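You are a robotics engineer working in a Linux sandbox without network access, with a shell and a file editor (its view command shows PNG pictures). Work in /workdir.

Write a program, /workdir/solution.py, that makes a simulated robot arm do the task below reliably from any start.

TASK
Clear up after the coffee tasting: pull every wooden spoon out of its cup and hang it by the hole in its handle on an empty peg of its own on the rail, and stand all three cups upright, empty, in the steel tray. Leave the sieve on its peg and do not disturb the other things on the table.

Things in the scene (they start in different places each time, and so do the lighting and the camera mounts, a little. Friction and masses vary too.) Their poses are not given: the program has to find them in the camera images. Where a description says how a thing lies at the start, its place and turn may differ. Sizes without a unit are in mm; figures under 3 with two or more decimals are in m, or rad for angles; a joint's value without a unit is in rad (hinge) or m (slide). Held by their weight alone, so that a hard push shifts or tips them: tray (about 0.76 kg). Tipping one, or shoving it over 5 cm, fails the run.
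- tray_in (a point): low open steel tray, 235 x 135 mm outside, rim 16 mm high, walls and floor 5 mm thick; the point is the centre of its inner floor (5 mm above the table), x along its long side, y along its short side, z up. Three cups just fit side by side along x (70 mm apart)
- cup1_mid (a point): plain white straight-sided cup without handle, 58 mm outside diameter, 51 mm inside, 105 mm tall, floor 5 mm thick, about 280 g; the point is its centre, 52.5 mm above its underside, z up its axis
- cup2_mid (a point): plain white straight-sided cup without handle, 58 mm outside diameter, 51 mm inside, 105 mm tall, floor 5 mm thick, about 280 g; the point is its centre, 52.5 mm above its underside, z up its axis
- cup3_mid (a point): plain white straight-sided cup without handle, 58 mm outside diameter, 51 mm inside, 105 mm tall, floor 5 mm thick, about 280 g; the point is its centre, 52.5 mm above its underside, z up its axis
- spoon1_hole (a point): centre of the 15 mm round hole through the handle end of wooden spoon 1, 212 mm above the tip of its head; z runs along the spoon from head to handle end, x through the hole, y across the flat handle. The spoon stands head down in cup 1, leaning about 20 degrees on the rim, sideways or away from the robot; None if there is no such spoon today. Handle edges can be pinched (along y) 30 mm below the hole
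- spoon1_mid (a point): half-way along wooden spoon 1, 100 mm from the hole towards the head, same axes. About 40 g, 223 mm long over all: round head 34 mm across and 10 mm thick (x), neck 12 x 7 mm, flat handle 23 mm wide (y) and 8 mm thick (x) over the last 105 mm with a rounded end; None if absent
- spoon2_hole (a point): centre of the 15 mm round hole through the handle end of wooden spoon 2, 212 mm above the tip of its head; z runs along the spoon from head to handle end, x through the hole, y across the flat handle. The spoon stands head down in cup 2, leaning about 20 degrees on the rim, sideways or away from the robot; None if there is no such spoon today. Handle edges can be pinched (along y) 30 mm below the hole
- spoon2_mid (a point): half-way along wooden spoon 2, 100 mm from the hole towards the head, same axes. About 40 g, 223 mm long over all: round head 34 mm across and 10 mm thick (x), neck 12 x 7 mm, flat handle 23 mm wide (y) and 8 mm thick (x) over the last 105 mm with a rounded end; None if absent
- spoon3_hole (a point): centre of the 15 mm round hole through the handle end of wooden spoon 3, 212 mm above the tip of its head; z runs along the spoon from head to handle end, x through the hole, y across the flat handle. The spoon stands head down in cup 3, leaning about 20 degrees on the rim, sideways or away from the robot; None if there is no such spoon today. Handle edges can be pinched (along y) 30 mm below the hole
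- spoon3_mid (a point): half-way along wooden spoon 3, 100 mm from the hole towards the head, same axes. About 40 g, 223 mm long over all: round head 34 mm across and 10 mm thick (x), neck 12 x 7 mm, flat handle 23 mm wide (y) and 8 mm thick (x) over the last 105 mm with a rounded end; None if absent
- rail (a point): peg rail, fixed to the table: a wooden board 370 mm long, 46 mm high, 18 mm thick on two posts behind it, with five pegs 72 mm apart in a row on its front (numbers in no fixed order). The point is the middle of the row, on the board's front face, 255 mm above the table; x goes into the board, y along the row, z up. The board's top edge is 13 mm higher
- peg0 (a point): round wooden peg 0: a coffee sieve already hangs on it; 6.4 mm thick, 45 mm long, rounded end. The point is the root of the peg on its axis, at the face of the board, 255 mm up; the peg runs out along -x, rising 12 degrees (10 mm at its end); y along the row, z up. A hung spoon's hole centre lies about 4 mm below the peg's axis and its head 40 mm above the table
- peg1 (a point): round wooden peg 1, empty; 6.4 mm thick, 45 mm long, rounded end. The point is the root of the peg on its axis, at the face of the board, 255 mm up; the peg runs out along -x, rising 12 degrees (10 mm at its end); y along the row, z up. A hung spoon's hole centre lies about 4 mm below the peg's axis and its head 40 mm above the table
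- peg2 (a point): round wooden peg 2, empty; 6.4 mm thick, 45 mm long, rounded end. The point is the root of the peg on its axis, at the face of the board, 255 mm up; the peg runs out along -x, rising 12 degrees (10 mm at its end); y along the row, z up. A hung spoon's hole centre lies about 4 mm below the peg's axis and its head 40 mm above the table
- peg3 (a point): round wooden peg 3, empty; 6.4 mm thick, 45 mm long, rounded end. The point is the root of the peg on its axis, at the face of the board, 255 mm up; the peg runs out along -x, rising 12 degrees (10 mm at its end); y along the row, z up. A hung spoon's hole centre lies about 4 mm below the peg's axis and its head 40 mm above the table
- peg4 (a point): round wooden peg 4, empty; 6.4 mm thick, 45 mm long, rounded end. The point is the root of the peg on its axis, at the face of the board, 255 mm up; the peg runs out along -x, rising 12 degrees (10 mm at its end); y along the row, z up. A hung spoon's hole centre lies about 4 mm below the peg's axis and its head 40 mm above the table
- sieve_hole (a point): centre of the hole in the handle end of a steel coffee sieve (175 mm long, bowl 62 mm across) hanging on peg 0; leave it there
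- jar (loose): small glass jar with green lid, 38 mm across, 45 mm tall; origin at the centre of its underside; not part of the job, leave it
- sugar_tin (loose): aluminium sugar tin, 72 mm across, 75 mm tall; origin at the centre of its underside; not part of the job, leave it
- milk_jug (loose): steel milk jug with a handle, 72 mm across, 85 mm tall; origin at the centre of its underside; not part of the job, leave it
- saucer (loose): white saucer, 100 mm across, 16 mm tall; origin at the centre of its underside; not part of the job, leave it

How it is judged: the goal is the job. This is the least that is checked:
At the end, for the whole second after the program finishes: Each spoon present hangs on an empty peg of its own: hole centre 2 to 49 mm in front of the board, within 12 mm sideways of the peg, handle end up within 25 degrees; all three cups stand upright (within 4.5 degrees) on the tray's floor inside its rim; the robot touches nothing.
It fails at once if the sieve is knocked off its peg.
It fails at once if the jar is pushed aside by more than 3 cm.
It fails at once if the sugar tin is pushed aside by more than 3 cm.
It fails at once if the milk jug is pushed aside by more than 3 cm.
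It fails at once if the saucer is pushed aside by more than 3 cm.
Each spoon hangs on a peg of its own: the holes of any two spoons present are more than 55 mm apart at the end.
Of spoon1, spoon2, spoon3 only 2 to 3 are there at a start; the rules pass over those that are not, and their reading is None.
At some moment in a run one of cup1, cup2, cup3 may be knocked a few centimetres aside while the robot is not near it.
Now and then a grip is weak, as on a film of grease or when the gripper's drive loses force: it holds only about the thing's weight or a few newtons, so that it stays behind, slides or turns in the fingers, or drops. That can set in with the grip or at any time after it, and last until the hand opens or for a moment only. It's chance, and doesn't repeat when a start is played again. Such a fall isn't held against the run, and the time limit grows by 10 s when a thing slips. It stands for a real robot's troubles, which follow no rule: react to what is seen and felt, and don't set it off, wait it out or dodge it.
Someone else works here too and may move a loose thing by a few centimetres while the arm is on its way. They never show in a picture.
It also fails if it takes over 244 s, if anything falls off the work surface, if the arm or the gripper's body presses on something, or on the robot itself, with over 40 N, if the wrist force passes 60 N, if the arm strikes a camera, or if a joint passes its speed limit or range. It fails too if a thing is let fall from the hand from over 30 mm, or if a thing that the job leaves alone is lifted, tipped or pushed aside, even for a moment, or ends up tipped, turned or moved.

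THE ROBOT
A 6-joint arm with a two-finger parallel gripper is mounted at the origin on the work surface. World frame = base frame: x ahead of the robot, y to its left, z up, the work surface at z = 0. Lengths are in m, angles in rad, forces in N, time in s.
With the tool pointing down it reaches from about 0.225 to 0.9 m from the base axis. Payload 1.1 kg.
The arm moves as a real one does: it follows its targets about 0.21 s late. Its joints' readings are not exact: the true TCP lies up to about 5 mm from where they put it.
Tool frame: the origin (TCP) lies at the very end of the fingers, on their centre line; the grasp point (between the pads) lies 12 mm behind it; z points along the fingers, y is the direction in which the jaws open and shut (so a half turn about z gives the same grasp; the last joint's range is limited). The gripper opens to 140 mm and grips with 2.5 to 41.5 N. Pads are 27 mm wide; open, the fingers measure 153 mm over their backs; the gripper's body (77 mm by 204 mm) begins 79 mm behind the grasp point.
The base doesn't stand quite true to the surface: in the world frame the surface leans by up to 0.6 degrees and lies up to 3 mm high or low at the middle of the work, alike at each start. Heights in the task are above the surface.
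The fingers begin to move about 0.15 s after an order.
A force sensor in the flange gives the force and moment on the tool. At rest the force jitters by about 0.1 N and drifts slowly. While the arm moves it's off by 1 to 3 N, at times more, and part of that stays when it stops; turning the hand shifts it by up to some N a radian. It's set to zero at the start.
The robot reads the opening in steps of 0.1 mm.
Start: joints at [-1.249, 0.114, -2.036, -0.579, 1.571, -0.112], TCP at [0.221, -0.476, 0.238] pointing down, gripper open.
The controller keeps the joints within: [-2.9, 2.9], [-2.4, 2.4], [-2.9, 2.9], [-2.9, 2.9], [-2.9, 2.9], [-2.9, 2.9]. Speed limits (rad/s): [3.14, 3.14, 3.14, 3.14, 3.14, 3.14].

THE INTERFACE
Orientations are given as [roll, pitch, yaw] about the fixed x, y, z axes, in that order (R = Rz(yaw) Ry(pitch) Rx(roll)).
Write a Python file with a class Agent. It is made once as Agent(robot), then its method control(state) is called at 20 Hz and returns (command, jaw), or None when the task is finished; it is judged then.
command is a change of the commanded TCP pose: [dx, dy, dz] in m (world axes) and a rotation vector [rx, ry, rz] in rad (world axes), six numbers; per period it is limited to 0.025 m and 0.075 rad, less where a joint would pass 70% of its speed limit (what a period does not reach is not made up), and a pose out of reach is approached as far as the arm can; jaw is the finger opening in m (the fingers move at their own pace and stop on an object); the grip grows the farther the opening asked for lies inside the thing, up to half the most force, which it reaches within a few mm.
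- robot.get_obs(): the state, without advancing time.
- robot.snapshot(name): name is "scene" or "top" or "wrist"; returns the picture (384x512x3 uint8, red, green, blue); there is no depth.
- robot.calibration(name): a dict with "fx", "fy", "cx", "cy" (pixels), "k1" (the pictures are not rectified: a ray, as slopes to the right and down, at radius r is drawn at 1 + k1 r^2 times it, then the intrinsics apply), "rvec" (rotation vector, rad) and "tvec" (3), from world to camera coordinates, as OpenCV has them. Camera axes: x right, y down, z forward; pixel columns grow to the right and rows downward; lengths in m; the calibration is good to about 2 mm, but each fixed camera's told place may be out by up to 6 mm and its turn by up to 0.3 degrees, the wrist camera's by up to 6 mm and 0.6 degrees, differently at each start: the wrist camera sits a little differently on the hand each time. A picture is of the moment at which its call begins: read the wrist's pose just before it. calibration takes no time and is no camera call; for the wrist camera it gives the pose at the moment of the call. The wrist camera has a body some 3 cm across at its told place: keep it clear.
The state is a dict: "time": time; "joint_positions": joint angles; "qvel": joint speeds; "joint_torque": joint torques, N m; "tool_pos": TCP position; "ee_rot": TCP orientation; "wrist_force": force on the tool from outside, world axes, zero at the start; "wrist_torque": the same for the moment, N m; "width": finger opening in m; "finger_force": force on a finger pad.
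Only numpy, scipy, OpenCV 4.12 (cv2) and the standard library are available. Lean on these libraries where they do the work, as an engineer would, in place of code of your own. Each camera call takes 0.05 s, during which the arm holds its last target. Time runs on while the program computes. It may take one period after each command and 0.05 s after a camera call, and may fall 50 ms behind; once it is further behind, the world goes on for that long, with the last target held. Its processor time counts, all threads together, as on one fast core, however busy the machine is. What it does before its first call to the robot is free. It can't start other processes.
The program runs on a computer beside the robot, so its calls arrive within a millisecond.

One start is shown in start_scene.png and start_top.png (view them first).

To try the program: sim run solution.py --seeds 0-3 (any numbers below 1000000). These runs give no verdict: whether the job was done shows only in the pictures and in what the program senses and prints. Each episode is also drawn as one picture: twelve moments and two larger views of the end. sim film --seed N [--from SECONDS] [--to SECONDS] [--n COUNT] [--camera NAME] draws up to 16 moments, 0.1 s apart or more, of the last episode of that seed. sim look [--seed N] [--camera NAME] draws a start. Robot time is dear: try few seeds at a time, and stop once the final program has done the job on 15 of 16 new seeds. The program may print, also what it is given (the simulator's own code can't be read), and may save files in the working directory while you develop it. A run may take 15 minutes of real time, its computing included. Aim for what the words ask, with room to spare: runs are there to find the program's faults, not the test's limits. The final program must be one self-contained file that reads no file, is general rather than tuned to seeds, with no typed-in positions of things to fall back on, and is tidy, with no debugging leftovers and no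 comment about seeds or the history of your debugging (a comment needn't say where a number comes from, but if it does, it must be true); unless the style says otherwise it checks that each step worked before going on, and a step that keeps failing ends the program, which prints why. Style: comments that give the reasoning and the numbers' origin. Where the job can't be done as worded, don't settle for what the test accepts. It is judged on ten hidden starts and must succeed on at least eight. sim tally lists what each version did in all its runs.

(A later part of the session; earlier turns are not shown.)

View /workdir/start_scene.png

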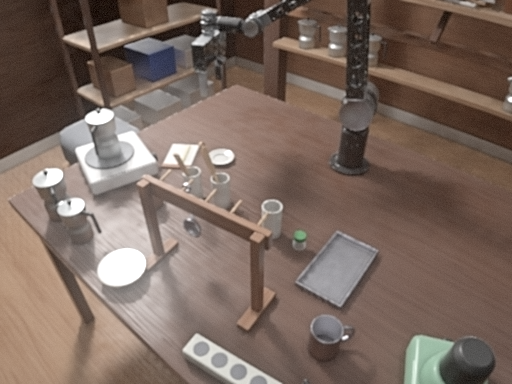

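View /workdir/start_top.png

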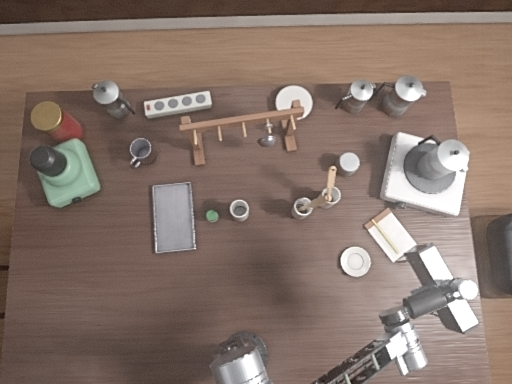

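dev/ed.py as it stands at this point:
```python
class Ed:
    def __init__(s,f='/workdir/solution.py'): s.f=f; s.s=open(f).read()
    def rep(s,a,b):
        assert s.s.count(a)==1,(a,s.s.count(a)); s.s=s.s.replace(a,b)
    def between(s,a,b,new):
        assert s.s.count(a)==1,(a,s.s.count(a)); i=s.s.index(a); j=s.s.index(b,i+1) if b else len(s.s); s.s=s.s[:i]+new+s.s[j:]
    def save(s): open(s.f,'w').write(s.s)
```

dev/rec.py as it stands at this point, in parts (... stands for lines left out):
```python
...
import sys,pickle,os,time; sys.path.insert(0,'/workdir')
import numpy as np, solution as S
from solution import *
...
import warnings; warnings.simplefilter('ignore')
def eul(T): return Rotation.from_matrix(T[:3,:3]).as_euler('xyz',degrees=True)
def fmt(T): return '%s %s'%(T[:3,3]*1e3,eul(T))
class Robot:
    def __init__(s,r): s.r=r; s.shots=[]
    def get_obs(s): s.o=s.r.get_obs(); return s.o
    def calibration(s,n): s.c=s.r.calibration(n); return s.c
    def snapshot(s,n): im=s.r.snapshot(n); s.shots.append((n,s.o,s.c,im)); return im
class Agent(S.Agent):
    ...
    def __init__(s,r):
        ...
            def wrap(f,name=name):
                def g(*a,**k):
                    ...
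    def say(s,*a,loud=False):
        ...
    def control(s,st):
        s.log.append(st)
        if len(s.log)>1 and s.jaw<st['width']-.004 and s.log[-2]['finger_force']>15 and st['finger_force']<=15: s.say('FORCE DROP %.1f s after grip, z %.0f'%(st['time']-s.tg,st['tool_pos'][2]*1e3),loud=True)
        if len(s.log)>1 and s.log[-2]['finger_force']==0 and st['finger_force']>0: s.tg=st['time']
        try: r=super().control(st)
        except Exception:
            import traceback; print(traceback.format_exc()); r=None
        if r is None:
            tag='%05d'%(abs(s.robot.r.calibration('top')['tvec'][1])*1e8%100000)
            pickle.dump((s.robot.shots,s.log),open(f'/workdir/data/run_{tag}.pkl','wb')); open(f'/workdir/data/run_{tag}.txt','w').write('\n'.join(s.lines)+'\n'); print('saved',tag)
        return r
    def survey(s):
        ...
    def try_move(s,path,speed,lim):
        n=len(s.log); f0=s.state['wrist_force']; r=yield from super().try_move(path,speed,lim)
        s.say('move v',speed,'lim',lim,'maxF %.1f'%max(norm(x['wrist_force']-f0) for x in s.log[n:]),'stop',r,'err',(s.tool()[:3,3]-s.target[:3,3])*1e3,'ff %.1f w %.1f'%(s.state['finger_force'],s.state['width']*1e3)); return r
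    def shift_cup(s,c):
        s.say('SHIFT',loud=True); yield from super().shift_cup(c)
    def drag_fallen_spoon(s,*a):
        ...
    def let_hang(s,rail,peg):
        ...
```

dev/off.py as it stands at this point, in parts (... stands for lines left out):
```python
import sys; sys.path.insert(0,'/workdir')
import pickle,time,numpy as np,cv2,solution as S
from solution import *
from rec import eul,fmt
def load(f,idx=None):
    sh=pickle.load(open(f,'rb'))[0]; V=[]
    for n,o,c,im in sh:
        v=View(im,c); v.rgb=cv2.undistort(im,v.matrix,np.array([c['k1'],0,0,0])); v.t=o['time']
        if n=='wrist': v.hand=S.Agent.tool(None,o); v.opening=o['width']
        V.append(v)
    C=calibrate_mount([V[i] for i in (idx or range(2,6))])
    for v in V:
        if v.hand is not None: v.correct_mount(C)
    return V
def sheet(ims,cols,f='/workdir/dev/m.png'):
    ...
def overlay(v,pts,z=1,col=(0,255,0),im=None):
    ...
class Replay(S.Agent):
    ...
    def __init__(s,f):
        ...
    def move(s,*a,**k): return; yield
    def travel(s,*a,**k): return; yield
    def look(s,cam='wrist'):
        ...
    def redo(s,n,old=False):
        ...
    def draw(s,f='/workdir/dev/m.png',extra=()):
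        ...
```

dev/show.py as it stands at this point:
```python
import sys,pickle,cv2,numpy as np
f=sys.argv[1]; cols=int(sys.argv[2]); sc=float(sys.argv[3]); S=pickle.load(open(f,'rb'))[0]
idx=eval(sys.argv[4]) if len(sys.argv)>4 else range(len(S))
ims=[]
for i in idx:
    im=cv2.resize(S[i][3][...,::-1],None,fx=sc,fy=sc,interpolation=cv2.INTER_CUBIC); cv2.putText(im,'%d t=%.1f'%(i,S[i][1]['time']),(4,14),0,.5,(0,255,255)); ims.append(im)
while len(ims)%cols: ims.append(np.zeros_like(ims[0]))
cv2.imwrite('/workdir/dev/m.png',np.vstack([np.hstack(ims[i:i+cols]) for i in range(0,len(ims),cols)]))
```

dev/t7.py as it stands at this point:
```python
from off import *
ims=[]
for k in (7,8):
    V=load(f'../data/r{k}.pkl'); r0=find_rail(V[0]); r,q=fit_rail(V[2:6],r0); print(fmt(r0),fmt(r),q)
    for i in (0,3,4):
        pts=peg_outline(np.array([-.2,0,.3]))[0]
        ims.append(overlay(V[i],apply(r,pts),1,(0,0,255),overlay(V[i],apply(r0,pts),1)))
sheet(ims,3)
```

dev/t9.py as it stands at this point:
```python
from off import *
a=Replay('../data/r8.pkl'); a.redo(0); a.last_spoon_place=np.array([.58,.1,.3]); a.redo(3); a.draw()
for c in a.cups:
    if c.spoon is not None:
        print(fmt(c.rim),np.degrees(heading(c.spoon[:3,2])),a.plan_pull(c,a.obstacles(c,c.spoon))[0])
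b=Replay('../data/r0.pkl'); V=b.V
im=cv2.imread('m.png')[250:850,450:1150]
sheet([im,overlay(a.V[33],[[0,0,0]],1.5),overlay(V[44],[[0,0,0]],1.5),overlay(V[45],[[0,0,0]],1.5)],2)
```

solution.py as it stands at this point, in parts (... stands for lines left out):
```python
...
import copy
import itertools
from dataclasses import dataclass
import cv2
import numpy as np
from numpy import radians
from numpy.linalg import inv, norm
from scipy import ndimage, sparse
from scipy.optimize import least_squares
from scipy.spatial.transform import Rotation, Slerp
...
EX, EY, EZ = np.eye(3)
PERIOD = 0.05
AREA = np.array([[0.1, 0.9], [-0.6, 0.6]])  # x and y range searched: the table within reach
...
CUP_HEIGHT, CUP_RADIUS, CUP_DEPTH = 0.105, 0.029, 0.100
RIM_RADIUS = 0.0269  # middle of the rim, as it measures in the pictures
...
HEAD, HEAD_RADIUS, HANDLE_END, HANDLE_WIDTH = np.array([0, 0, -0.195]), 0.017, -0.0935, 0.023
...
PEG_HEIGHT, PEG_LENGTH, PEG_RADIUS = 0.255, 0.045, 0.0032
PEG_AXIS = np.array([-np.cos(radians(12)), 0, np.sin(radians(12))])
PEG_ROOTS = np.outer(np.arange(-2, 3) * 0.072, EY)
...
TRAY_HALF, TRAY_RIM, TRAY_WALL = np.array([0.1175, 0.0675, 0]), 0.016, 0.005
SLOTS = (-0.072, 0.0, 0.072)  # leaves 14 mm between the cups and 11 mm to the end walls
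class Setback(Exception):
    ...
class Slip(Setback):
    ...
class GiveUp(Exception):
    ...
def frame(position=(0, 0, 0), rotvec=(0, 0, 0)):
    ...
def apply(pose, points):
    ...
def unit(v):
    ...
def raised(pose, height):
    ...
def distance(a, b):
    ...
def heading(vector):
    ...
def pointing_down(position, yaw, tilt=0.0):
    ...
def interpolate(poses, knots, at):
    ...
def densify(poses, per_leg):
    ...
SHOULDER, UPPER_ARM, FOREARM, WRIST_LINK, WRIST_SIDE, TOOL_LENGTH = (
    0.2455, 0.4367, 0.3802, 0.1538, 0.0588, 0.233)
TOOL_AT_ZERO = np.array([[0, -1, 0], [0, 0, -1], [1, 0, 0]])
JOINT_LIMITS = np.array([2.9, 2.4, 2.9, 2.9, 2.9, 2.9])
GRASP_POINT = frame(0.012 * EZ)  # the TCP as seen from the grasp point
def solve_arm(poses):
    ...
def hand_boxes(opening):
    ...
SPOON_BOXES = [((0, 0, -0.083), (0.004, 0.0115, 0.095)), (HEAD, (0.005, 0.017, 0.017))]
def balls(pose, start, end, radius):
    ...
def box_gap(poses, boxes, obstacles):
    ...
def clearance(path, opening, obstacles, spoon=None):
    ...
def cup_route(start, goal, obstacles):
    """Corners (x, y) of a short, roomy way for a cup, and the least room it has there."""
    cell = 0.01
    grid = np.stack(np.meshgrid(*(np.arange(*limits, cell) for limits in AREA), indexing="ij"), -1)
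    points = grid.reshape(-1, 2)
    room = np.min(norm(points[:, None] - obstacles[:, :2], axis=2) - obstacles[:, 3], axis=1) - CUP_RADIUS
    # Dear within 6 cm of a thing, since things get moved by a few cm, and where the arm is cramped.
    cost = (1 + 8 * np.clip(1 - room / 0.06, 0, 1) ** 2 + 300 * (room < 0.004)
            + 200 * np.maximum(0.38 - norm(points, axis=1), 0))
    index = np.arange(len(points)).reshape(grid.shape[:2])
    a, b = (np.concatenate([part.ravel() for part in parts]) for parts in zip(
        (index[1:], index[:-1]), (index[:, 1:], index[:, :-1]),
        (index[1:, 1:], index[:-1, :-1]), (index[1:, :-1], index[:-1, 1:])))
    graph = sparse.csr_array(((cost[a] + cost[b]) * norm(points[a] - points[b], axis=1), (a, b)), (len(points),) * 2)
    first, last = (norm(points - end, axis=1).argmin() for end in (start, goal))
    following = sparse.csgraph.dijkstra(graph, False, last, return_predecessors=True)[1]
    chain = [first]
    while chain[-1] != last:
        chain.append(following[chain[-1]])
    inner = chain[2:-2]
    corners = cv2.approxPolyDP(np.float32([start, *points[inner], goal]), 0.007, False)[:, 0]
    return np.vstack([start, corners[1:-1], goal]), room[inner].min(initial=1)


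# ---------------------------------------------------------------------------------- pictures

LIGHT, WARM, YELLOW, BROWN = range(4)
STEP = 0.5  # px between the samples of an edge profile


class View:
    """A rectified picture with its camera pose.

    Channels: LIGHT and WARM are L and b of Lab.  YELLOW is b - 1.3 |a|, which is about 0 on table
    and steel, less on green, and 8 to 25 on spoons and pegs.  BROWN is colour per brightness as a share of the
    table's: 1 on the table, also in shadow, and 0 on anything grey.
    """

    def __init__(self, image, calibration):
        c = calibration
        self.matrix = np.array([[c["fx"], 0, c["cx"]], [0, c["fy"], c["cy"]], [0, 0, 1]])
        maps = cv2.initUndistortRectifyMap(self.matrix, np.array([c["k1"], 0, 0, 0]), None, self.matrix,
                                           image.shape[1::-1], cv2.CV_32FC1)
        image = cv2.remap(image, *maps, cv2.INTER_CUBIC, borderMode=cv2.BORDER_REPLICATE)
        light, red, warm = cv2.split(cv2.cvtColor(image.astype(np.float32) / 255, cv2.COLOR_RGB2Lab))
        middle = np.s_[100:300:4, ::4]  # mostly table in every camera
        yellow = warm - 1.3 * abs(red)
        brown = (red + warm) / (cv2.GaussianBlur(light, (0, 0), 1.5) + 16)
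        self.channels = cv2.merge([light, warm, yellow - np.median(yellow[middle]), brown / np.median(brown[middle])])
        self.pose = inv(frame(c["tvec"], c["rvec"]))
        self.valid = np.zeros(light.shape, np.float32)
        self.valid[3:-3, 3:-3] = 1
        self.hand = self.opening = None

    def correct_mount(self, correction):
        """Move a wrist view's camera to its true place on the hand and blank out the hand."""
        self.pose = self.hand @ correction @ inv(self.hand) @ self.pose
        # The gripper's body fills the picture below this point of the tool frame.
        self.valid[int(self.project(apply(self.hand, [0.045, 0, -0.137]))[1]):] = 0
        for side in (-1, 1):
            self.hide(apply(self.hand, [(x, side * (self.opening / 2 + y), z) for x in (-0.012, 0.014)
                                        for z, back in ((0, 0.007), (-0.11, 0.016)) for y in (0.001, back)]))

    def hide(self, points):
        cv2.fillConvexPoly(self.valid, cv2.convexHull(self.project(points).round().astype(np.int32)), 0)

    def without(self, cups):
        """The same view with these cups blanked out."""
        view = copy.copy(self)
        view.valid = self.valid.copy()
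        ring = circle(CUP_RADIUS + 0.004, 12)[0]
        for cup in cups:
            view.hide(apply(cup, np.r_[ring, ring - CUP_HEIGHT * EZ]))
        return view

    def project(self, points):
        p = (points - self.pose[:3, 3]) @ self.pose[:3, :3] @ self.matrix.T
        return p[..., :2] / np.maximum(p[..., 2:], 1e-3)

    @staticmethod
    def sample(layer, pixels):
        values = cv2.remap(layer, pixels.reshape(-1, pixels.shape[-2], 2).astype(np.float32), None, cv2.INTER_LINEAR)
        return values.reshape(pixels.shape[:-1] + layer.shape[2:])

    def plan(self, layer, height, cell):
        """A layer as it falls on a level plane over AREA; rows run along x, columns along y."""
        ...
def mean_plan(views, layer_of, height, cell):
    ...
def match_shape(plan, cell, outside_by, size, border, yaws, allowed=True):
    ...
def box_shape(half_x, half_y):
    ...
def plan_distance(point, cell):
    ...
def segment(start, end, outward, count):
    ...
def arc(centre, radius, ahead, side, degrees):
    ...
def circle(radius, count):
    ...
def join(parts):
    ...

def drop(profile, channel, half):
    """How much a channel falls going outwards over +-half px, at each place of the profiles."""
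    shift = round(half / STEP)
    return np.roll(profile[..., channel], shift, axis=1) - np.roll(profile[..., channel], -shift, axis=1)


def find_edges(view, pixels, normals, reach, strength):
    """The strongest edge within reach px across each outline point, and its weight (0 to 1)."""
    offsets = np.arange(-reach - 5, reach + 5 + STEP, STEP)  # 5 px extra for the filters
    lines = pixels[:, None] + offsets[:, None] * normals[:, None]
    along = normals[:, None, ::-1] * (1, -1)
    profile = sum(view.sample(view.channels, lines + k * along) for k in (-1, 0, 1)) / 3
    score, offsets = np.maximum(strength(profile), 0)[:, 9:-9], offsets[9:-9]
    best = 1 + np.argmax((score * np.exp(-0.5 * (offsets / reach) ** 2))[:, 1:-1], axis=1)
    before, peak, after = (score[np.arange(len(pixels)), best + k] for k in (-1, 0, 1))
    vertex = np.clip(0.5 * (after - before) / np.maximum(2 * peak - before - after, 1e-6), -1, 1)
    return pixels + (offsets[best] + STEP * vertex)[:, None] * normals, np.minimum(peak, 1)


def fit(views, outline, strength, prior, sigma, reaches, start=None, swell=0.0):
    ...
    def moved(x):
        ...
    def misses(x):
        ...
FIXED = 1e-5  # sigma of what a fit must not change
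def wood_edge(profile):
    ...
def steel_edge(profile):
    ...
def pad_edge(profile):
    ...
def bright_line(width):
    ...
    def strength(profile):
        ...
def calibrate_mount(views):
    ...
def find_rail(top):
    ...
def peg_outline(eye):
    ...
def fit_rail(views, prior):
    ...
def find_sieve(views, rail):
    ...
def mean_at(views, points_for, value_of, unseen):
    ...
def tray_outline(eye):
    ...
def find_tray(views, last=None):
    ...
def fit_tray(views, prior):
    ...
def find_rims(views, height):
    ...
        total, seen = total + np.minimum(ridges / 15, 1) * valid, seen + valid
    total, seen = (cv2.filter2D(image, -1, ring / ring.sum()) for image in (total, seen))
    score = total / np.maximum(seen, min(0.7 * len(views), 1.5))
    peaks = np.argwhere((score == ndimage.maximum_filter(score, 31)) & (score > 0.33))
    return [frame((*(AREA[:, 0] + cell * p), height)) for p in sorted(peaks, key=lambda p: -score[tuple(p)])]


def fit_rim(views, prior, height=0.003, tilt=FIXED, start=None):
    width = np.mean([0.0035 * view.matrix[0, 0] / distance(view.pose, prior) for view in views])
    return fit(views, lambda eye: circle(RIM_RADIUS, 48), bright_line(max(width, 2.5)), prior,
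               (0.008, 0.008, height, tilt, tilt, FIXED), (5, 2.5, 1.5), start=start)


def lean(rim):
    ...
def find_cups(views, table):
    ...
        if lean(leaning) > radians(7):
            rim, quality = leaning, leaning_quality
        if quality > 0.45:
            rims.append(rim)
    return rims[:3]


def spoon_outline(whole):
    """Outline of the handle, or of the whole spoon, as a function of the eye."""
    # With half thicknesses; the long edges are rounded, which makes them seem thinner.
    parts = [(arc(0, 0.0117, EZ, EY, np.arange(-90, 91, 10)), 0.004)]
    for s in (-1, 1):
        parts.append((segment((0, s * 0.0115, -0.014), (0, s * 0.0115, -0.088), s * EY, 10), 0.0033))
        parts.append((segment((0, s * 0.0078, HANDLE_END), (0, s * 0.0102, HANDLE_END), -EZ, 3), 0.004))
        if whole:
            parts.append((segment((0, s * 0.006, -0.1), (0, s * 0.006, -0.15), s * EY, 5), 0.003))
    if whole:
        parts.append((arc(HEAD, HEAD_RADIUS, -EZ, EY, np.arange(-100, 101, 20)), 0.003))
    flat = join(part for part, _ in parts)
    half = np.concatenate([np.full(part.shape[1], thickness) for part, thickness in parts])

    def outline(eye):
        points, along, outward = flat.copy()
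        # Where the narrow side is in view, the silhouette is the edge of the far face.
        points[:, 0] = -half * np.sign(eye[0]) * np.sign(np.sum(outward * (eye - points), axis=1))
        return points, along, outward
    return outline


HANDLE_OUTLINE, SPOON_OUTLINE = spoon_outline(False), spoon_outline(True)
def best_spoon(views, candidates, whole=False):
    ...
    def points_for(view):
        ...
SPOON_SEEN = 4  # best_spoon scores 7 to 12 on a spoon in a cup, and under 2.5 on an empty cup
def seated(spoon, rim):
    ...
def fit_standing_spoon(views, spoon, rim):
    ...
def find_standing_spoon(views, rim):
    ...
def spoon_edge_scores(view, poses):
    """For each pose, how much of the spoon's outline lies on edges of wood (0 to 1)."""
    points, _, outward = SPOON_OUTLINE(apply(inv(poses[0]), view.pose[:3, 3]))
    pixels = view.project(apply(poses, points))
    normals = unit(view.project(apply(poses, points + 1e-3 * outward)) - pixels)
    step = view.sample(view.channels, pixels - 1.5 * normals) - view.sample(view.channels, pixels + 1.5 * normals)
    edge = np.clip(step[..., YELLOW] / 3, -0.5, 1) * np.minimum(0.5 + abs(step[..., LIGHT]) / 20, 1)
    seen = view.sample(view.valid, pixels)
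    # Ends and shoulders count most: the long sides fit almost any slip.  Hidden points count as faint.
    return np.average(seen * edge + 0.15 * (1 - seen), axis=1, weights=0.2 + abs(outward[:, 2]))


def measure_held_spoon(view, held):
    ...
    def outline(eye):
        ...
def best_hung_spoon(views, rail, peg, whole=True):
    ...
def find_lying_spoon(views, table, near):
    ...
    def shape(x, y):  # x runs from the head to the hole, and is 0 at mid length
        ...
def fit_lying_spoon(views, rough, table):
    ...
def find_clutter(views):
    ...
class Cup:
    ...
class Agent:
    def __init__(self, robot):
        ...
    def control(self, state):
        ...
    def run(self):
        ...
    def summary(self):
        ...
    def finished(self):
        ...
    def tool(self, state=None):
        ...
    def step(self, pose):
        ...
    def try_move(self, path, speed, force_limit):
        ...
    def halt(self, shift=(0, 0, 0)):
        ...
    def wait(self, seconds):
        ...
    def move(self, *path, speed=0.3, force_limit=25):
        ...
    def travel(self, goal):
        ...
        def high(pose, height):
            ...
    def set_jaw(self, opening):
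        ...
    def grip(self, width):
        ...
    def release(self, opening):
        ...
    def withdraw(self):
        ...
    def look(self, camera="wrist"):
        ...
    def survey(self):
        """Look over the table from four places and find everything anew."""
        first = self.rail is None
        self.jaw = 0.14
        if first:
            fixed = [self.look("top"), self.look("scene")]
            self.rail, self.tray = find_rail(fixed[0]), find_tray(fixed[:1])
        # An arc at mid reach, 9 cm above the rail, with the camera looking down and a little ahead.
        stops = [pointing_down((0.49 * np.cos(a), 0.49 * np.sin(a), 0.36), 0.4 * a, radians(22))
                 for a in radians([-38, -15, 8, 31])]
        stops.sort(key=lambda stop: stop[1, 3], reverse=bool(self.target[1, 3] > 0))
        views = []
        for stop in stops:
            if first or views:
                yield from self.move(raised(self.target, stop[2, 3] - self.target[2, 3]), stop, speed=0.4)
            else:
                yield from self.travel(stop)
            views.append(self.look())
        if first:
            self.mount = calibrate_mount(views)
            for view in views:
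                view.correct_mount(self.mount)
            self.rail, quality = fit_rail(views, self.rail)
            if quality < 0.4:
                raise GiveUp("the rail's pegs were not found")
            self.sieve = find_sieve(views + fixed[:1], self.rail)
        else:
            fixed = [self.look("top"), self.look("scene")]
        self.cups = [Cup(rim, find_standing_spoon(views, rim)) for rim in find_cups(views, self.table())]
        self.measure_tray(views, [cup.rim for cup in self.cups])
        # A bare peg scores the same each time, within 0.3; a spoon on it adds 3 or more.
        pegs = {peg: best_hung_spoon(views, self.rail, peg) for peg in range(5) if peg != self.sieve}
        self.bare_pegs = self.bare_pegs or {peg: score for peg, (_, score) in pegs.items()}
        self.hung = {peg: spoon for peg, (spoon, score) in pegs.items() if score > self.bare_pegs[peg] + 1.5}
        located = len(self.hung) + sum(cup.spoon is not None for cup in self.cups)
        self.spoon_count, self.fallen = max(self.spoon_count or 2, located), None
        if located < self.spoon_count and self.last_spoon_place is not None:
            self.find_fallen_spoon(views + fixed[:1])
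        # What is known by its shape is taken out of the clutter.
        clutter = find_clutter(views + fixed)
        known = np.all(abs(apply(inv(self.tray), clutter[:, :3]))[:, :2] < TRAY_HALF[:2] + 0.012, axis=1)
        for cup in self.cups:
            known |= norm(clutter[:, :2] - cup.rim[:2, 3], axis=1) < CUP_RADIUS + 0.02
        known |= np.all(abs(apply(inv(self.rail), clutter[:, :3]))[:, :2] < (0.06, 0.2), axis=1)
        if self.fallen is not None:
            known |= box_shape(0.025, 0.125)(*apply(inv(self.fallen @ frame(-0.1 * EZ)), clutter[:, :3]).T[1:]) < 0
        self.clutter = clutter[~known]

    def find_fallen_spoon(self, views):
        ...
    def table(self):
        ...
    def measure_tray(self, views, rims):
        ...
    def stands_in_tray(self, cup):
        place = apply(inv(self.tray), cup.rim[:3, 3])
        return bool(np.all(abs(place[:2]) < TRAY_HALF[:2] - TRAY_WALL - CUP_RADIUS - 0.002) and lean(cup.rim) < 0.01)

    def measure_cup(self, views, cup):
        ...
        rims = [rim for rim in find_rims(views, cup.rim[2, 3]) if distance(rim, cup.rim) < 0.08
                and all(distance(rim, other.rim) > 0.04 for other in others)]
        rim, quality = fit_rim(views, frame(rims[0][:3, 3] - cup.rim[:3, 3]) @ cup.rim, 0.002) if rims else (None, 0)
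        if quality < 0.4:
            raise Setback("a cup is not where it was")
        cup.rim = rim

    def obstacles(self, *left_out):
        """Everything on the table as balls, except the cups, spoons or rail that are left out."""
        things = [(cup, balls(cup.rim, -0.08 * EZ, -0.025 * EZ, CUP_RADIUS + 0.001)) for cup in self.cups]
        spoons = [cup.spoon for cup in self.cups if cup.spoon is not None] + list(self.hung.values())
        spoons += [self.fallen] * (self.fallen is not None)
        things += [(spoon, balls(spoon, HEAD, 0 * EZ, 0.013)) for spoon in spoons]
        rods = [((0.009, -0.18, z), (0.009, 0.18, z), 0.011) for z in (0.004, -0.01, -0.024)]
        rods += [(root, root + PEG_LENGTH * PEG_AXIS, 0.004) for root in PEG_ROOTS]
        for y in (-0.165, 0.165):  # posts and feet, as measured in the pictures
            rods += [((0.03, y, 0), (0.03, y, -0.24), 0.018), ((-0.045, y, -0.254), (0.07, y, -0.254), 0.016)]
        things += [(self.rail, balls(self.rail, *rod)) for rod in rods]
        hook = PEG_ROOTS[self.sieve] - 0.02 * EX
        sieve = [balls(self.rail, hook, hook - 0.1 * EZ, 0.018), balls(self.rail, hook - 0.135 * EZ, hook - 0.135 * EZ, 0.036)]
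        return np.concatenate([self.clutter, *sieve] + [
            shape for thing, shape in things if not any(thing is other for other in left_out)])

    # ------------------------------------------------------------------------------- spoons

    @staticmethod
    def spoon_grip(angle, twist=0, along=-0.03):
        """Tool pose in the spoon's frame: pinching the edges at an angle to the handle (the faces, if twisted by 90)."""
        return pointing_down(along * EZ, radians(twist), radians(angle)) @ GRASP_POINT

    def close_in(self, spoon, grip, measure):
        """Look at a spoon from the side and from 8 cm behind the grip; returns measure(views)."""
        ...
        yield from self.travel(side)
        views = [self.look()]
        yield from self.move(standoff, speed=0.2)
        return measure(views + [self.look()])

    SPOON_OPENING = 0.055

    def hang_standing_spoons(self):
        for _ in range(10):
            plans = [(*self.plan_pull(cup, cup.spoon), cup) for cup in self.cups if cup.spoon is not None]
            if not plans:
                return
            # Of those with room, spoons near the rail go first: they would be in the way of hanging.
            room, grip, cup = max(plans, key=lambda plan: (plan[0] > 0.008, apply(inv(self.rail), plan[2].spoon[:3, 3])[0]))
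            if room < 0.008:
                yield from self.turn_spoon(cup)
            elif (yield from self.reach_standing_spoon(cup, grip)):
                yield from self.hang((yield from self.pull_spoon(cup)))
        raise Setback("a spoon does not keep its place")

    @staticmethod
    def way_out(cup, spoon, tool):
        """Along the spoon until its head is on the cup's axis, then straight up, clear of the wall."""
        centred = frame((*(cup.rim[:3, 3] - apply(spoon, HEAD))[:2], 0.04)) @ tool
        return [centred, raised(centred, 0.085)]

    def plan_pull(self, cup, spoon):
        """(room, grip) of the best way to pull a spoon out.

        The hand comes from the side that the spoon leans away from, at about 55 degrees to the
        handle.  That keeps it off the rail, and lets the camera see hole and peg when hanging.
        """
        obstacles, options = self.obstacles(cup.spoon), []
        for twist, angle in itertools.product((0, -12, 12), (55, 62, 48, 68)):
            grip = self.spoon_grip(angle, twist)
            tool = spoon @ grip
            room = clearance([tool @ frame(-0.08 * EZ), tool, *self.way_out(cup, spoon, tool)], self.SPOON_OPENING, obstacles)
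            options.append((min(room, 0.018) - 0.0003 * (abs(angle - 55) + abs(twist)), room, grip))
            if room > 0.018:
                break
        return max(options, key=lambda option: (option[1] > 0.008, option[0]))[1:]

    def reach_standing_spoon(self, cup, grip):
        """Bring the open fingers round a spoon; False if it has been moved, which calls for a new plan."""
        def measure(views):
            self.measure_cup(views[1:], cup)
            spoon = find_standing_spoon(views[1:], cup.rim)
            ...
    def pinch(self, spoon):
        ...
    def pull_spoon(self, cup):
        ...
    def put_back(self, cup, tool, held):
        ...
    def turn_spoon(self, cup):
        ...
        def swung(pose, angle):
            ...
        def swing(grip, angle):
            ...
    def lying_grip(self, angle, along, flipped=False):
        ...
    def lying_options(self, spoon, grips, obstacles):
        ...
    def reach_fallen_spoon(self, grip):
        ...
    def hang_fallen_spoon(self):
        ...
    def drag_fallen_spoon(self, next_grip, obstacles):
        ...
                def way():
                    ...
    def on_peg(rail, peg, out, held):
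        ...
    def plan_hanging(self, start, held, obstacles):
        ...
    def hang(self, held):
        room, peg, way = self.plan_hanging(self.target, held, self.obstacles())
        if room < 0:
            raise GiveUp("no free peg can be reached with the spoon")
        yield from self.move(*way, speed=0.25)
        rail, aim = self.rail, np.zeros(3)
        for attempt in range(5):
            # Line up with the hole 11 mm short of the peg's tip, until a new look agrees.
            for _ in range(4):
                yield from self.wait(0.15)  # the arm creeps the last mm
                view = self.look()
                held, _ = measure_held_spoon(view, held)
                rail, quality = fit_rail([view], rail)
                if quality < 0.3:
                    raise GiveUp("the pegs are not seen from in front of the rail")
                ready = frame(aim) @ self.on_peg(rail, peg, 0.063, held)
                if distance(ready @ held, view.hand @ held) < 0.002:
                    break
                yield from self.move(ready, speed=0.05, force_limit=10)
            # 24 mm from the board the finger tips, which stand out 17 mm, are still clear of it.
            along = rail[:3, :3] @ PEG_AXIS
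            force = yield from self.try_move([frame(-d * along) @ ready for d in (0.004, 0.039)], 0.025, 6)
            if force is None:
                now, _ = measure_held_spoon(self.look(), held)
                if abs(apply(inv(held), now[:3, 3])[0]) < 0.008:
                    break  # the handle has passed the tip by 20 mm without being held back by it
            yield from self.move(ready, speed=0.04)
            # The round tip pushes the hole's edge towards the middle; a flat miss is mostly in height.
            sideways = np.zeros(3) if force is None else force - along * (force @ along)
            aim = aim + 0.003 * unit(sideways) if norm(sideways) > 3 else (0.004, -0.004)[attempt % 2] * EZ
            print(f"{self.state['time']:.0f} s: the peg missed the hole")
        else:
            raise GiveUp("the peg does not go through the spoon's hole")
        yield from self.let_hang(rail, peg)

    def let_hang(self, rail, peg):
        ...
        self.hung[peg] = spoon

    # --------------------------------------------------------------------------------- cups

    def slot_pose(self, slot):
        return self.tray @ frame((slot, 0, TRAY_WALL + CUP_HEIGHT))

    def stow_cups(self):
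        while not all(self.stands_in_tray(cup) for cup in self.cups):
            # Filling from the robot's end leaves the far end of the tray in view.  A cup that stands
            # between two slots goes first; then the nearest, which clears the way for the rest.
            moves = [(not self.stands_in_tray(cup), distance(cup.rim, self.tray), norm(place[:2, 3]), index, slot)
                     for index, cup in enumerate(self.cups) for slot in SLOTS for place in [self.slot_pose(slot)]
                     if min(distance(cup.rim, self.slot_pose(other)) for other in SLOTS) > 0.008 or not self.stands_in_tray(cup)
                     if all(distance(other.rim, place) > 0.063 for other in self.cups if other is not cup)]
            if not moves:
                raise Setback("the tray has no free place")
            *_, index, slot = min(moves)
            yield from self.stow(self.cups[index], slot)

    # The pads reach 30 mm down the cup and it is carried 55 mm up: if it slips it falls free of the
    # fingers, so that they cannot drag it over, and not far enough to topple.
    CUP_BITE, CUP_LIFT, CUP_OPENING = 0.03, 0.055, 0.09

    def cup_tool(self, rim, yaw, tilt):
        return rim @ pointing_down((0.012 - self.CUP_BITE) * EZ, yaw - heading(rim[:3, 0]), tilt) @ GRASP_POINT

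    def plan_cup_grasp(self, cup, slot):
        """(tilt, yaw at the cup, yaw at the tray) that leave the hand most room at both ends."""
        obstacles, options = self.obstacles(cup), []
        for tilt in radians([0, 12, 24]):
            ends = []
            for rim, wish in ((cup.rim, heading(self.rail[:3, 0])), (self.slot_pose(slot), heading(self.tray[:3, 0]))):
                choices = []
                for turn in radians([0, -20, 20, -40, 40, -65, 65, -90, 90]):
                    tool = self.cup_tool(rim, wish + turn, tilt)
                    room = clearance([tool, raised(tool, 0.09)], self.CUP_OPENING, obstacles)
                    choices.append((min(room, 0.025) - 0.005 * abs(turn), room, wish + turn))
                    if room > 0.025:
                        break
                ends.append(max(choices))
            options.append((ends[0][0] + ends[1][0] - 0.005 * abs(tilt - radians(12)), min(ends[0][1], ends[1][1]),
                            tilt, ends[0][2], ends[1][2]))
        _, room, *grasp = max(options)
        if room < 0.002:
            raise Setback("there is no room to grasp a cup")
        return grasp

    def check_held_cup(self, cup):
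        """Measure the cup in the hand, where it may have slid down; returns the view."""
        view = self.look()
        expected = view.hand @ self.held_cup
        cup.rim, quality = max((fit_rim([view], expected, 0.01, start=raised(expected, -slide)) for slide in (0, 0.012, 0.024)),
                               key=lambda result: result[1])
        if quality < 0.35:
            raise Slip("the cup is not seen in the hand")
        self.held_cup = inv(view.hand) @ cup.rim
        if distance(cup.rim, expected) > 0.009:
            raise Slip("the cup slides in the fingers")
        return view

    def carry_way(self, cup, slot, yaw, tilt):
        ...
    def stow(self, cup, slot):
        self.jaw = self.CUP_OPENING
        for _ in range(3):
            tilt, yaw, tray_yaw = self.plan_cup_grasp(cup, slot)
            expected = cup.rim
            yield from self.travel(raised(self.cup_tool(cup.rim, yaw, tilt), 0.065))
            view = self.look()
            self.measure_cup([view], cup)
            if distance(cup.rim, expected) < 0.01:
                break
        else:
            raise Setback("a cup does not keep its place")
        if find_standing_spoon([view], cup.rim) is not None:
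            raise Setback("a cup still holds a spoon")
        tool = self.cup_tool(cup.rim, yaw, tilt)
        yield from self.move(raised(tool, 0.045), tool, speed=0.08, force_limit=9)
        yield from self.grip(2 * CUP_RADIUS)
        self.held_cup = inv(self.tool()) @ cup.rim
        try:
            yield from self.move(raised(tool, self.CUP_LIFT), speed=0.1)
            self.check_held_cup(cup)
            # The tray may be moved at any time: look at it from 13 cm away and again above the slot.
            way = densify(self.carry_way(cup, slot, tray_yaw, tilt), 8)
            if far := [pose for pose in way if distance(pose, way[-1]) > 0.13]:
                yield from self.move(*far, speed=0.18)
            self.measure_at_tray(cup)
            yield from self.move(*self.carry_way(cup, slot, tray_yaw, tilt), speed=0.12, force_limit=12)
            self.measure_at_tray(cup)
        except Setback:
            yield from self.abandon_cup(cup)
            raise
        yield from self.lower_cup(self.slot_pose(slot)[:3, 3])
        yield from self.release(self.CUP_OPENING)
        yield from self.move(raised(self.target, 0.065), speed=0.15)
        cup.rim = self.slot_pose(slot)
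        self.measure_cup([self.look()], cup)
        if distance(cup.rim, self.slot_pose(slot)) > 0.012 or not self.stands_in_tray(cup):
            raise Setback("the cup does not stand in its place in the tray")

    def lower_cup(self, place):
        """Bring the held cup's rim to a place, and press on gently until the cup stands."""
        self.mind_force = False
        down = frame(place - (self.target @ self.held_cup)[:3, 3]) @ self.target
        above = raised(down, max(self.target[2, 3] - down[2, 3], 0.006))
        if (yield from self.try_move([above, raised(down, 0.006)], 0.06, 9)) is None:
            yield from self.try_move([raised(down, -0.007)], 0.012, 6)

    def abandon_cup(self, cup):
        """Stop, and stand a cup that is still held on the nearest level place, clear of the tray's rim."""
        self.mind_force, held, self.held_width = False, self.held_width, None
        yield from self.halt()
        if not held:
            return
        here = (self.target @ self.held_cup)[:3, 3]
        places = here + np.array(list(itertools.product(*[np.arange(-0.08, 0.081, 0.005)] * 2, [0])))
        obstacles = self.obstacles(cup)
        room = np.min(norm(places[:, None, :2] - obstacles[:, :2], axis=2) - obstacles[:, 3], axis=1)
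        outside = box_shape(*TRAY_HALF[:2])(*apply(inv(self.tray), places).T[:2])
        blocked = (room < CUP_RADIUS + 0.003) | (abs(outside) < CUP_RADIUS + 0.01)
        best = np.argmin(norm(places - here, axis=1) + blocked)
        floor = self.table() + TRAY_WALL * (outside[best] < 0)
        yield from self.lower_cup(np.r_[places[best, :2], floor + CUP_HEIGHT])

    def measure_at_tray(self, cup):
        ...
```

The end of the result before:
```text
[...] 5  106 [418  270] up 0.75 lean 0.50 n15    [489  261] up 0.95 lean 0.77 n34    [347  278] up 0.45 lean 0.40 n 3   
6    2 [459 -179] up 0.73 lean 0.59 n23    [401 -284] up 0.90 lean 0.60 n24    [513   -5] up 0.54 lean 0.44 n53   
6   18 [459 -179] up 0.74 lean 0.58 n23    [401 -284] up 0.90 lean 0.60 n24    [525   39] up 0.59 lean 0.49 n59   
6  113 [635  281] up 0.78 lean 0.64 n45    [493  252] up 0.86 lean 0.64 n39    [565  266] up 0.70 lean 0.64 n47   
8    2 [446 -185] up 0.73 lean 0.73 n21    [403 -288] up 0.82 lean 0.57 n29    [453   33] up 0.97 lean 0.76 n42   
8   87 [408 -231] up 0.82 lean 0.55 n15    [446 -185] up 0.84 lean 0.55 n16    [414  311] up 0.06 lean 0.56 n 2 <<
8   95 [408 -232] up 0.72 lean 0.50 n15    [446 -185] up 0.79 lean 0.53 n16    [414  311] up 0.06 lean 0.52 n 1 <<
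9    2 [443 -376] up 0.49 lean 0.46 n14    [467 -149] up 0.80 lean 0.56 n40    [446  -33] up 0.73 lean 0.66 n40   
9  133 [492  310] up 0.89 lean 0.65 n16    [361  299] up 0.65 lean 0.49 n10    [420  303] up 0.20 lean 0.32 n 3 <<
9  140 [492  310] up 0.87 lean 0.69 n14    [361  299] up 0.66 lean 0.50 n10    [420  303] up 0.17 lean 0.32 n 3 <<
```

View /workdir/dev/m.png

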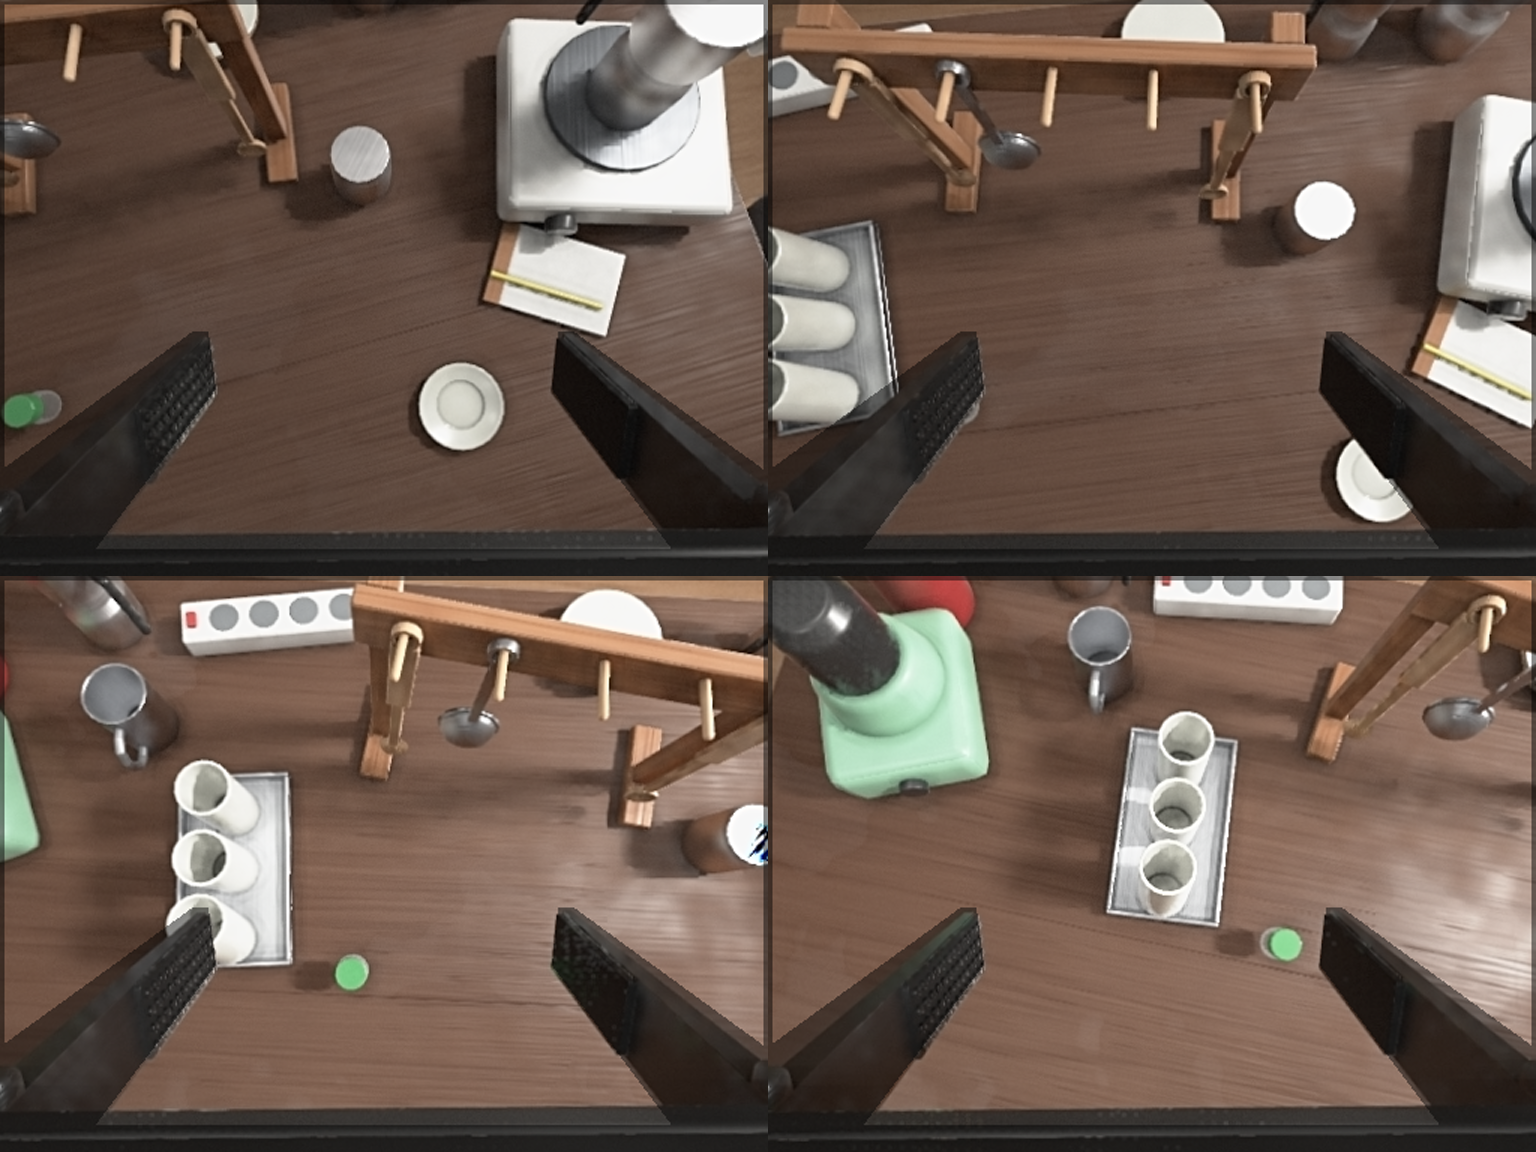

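```bash
cd /workdir && python3 - <<'E'
import sys,re; sys.path.insert(0,'dev')
from ed import Ed
e=Ed()
e.between("def fit_rim(","def spoon_outline",'''def fit_rim(views, prior, height=0.003, start=None):
    width = np.mean([0.0035 * view.matrix[0, 0] / distance(view.pose, prior) for view in views])
    return fit(views, lambda eye: circle(RIM_RADIUS, 48), bright_line(max(width, 2.5)), prior,
               (0.008, 0.008, height, FIXED, FIXED, FIXED), (5, 2.5, 1.5), start=start)


def find_cups(views, table):
    """Rim poses of the standing cups, all taken to be upright."""
    fits = [fit_rim(views, rough) for rough in find_rims(views, table + CUP_HEIGHT + 0.002)[:5]]
    return [rim for rim, quality in fits if quality > 0.45][:3]


def wall_scores(views, rims):
    """For poses of one cup, how much of its wall's silhouette lies on edges (0 to 1)."""
    total = count = 0
    for view in views:
        side = unit(np.cross(EZ, view.pose[:3, 3] - rims[0][:3, 3]))
        points, _, outward = join(segment(CUP_RADIUS * s - 0.03 * EZ, CUP_RADIUS * s - 0.095 * EZ, s, 10)
                                  for s in (side, -side))
        pixels, step = edge_steps(view, rims, points, outward)
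        mouth = 1.15 * CUP_RADIUS * view.matrix[0, 0] / distance(view.pose, rims[0])  # px; it hides the wall
        seen = view.sample(view.valid, pixels) * (norm(pixels - view.project(rims[0][:3, 3]), axis=2) > mouth)
        edge = np.minimum(abs(step[..., LIGHT]) / 20 + abs(step[..., WARM]) / 6, 1)
        total, count = total + (seen * edge).sum(axis=1), count + seen.sum(axis=1)
    return (total + 0.7 * 10) / (count + 10)  # with little in view, the score stays near a true pose's 0.7


''')
e.rep('''    pixels = view.project(apply(poses, points))
    normals = unit(view.project(apply(poses, points + 1e-3 * outward)) - pixels)
    step = view.sample(view.channels, pixels - 1.5 * normals) - view.sample(view.channels, pixels + 1.5 * normals)
''','''    pixels, step = edge_steps(view, poses, points, outward)
''')
e.rep('''def find_edges(''','''def edge_steps(view, poses, points, outward):
    """Pixels of an outline in each of many poses, and how much the channels fall across it there."""
    pixels = view.project(apply(poses, points))
    across = 1.5 * unit(view.project(apply(poses, points + 1e-3 * outward)) - pixels)
    return pixels, view.sample(view.channels, pixels - across) - view.sample(view.channels, pixels + across)


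def find_edges(''')
e.rep('''        self.measure_tray(views, [cup.rim for cup in self.cups])
''','''        self.measure_tray(views, [cup.rim for cup in self.cups])
        for cup in self.cups:
            self.measure_lean(views, cup)
''')
e.rep(" and lean(cup.rim) < 0.01"," and cup.rim[2, 2] > 0.999")
e.rep('''    def obstacles(self''','''    def measure_lean(self, views, cup):
        """Tilt a cup's pose if its wall shows that it has come down on the tray's rim (11 degrees or more)."""
        axes = [side * self.tray[:3, axis] for side in (-1, 1) for axis in (0, 1)]
        upright = [frame(cup.rim[:3, 3], radians(1.5) * axis) for axis in axes] + [cup.rim]
        leaning = [frame(cup.rim[:3, 3], angle * axis) for axis in axes for angle in radians([11, 13, 16, 20])]
        leaning = [rim for rim in leaning if abs(self.outside_tray(apply(rim, -CUP_HEIGHT * EZ))) < CUP_RADIUS + 0.005]
        if leaning:
            others = [other.rim for other in self.cups if other is not cup]
            scores = wall_scores([view.without(others) for view in views], np.array(upright + leaning))
            if scores.max() > scores[:len(upright)].max() + 0.15:
                cup.rim = (upright + leaning)[scores.argmax()]

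    def obstacles(self''')
# ---- spoon order
e.between("    def hang_standing_spoons(","    @staticmethod\n    def way_out",'''    def hang_standing_spoons(self):
        for _ in range(10):
            # Spoons near the rail go first, if they have room: they would be in the way of hanging.
            cups = sorted((cup for cup in self.cups if cup.spoon is not None),
                          key=lambda cup: -apply(inv(self.rail), cup.spoon[:3, 3])[0])
            if not cups:
                return
            room, grip, cup = max((self.plan_spoon(cup) for cup in cups), key=lambda plan: min(plan[0], 0.006))
            if room < 0.006:
                if (yield from self.make_room(cups)):
                    continue
                if room < -0.004:  # the balls that stand for things are about that much too big
                    raise Setback("there is no room to pull out and hang a spoon")
            if (yield from self.reach_standing_spoon(cup, grip)):
                yield from self.hang((yield from self.pull_spoon(cup)))
        raise Setback("a spoon does not keep its place")

    def plan_spoon(self, cup):
        """(room, grip, cup) for pulling this cup's spoon out and taking it to a peg."""
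        room, grip = self.plan_pull(cup, self.obstacles(cup, cup.spoon))
        pulled = self.way_out(cup, cup.spoon @ grip)[-1]
        return min(room - 0.002, self.plan_hanging(pulled, inv(grip), cup.spoon)[0]), grip, cup

    def make_room(self, cups):
        """Stow an empty cup, or else shift one of these; False if neither can be done."""
        if move := self.plan_stowing():
            yield from self.stow(*move)
            return True
        for cup in cups:
            if shift := self.plan_shift(cup):
                yield from self.shift_cup(cup, *shift)
                return True
        return False

''')
e.rep('''                        return tool, shift
        raise Setback("there is no room to grasp a spoon")
''','''                        return tool, shift
        return None
''')
e.rep('''(tool, shift): a grasp from the side, below the spoon, and the least shift that frees the spoon."""''','''(tool, shift) or None: a grasp from the side, below the spoon, and the least shift that frees it."""''')
e.rep("def shift_cup(self, cup):","def shift_cup(self, cup, tool, shift):")
e.rep("(tool, shift), expected, self.jaw = self.plan_shift(cup), cup.rim, CUP_OPENING","expected, self.jaw = cup.rim, CUP_OPENING")
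e.rep('''        if room < 0:
            raise GiveUp("no free peg''','''        if room < -0.01:
            raise GiveUp("no free peg''')
e.rep("yield from self.move(backed(tool, 0.05), raised(tool, 0.007), speed=0.08, force_limit=9)","yield from self.move(backed(tool, 0.05), raised(tool, 0.013), speed=0.08, force_limit=9)")
# ---- cups
e.between("    def stow_cups(","    def cup_tool",'''    def stow_cups(self):
        while self.cups_to_stow():
            move = self.plan_stowing()
            if move is None:
                raise Setback("there is no room to put a cup in the tray")
            yield from self.stow(*move)

    def plan_stowing(self):
        """(cup, slot) to be done next, or None."""
        # A cup that stands in the tray between two slots goes first; then the nearest, which clears
        # the way for the rest.  Filling from the robot's end leaves the far end of the tray in view.
        waiting = sorted(self.cups_to_stow(), key=lambda cup: distance(cup.rim, self.tray))
        astray = [cup for cup in self.cups if waiting and self.stands_in_tray(cup)
                  and all(abs(apply(inv(self.tray), cup.rim[:3, 3])[0] - slot) > 0.008 for slot in SLOTS)]
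        for cup, slot in itertools.product(astray + waiting, sorted(SLOTS, key=lambda s: norm(self.slot_pose(s)[:2, 3]))):
            if (all(distance(other.rim, self.slot_pose(slot)) > 0.063 for other in self.cups if other is not cup)
                    and self.plan_cup_grasp(cup, slot)[0] > 0.002):
                return cup, slot
        return None

''')
e.between('''        """(tilt, yaw at the cup, yaw at the tray)''',"        obstacles, options = self.obstacles(cup), []",'''        """(room, tilt, yaw at the cup, yaw at the tray) that leave the hand most room at both ends.

        Tilted by 12 degrees the camera looks straight into the cup, and sees the far end of the tray.
        """
''')
e.rep("for tilt in radians([0, 12, 24]):","for tilt, penalty in ((radians(12), 0), (radians(24), 0.002), (0, 0.03)):")
e.between("            options.append((ends[0][0] + ends[1][0]","    def check_held_cup",'''            (score, room, yaw), (tray_score, tray_room, tray_yaw) = ends
            options.append((min(score, tray_score) + score + tray_score - penalty, min(room, tray_room), tilt, yaw, tray_yaw))
        return max(options)[1:]

''')
e.rep('''        cup.rim, quality = max((fit_rim([view], expected, 0.01, start=raised(expected, -slide)) for slide in (0, 0.012, 0.024)),
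                               key=lambda result: result[1])
''','''        fits = [fit_rim([view], expected, 0.01, start=raised(expected, -slide)) for slide in (0, 0.012, 0.024)]
        cup.rim, quality = max(fits, key=lambda result: result[1] + 0.15 * (result is fits[0]))
''')
e.rep('''            tilt, yaw, tray_yaw = self.plan_cup_grasp(cup, slot)
''','''            room, tilt, yaw, tray_yaw = self.plan_cup_grasp(cup, slot)
            if room < 0.002:
                raise Setback("there is no room to grasp a cup")
''')
e.between("            self.measure_at_tray(cup)\n            yield from self.move(*self.carry_way","    def abandon_cup",'''            self.measure_at_tray(cup)
            yield from self.move(*self.carry_way(cup, slot, tray_yaw, tilt), speed=0.12, force_limit=12)
            above = self.target
            for inward in (0, 0.07, 0.12):  # by 5 and 9 mm from an end, if the cup meets the tray's rim
                self.measure_at_tray(cup)
                if (yield from self.lower_cup(self.slot_pose(slot * (1 - inward))[:3, 3])):
                    break
                yield from self.move(raised(self.target, above[2, 3] - self.target[2, 3]), speed=0.08)
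            else:
                raise Setback("the cup does not get down to the tray's floor")
        except Setback:
            yield from self.abandon_cup(cup)
            raise
        cup.rim = frame((self.target @ self.held_cup)[:3, 3])
        yield from self.release(CUP_OPENING)
        yield from self.move(raised(self.target, 0.065), speed=0.15)
        view = self.look()
        self.measure_cup([view], cup)
        self.measure_tray([view], [other.rim for other in self.cups])
        if not self.stands_in_tray(cup):
            raise Setback("the cup does not stand in the tray")

    def lower_cup(self, place):
        """Lower the held cup's rim to a place until the cup stands; False if that is much too soon."""
        self.mind_force = False
        down = frame(place - (self.target @ self.held_cup)[:3, 3]) @ self.target
        above = raised(down, max(self.target[2, 3] - down[2, 3], 0.014))
        if (yield from self.try_move([above, raised(down, 0.014)], 0.07, 9)) is None:
            yield from self.try_move([raised(down, -0.007)], 0.015, 6)
        return self.target[2, 3] - down[2, 3] < 0.007  # the tray's rim is 11 mm above its floor

''')
e.save()
e=Ed('dev/rec.py')
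e.rep("def shift_cup(s,c):\n        s.say('SHIFT',loud=True); yield from super().shift_cup(c)","""def lower_cup(s,p):
        r=yield from super().lower_cup(p); s.say('LOWER high by %.1f'%(((s.target@s.held_cup)[2,3]-p[2])*1e3),r); return r
    def shift_cup(s,*c):
        s.say('SHIFT',loud=True); yield from super().shift_cup(*c)""")
e.rep("pickle.dump((s.robot.shots,s.log),open(f'/workdir/data/run_{tag}.pkl','wb'))","pickle.dump(([(*x[:3],cv2.imencode('.png',x[3])[1]) for x in s.robot.shots],s.log),open(f'/workdir/data/run_{tag}.pkl','wb'))")
e.save()
e=Ed('dev/off.py'); e.rep("        v=View(im,c);","        if im.ndim<3: im=cv2.imdecode(im,1)\n        v=View(im,c);"); e.save()
e=Ed('dev/show.py'); e.rep("S[i][3][...,::-1]","(S[i][3] if S[i][3].ndim==3 else cv2.imdecode(S[i][3],1))[...,::-1]"); e.save()
E
cd dev; cat > t11.py <<'E'
from off import *
ws=S.wall_scores
def g(v,r):
    s=ws(v,r); print('[%3.0f %4.0f] up %.2f lean %.2f%s'%(*r[0][:2,3]*1e3,s[:5].max(),s[5:].max(),' <<' if s[5:].max()>s[:5].max()+.15 else ''),end='  '); return s
S.wall_scores=g
for k in (0,2,4,5,6,8,9):
    a=Replay(f'../data/r{k}.pkl'); old=k not in (0,8,9)
    for n in sorted({0,len(a.tops)//2,max(len(a.tops)-3,0),len(a.tops)-1}): print(k,n,end=' '); a.redo(n,old); print([int(a.stands_in_tray(c)) for c in a.cups])
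a=Replay('../data/r8.pkl'); a.redo(0); a.redo(3); print([a.plan_spoon(c)[0] for c in a.cups if c.spoon is not None])
E
python3 t11.py
```

```text
0 0 [0, 0, 0]
0 2 [615  256] up 0.83 lean 0.61  [544  250] up 0.91 lean 0.67  [467  247] up 0.81 lean 0.80  [1, 1, 1]
0 4 [615  256] up 0.86 lean 0.60  [544  250] up 0.87 lean 0.66  [480  247] up 0.54 lean 0.78 <<  [1, 1, 0]
2 0 [0, 0, 0]
2 1 [470  227] up 0.91 lean 0.60  [0, 0, 1]
2 2 [470  227] up 0.92 lean 0.67  [542  237] up 0.84 lean 0.48  [612  248] up 0.77 lean 0.57  [1, 1, 1]
4 0 [0, 0, 0]
4 1 [441  306] up 0.81 lean 0.76  [512  309] up 0.91 lean 0.64  [368  304] up 0.83 lean 0.83  [1, 1, 1]
5 0 [0, 0, 0]
5 1 [0, 0, 0]
5 2 [418  270] up 0.87 lean 0.50  [347  278] up 0.76 lean 0.65  [0, 1, 1]
5 3 [418  270] up 0.87 lean 0.48  [489  261] up 0.92 lean 0.64  [347  278] up 0.76 lean 0.71  [1, 1, 1]
6 0 [0, 0, 0]
6 1 [0, 0, 0]
6 2 [635  281] up 0.81 lean 0.64  [493  252] up 0.87 lean 0.68  [565  266] up 0.80 lean 0.55  [1, 1, 1]
8 0 [0, 0, 0]
8 4 [414  311] up 0.65 lean 0.70  [0, 0, 1]
8 6 [414  311] up 0.64 lean 0.71  [0, 0, 1]
8 8 [414  311] up 0.64 lean 0.71  [0, 0, 1]
9 0 [0, 0, 0]
9 4 [492  310] up 0.87 lean 0.67  [361  299] up 0.85 lean 0.80  [420  303] up 0.77 lean 0.70  [1, 1, 1]
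9 5 [492  310] up 0.88 lean 0.67  [361  299] up 0.85 lean 0.80  [420  303] up 0.77 lean 0.70  [1, 1, 1]
9 7 [492  310] up 0.88 lean 0.68  [361  299] up 0.85 lean 0.81  [420  303] up 0.77 lean 0.70  [1, 1, 1]
[413  311] up 0.64 lean 0.70  [np.float64(0.015819995493399887), np.float64(0.0020353806781424257)]
```

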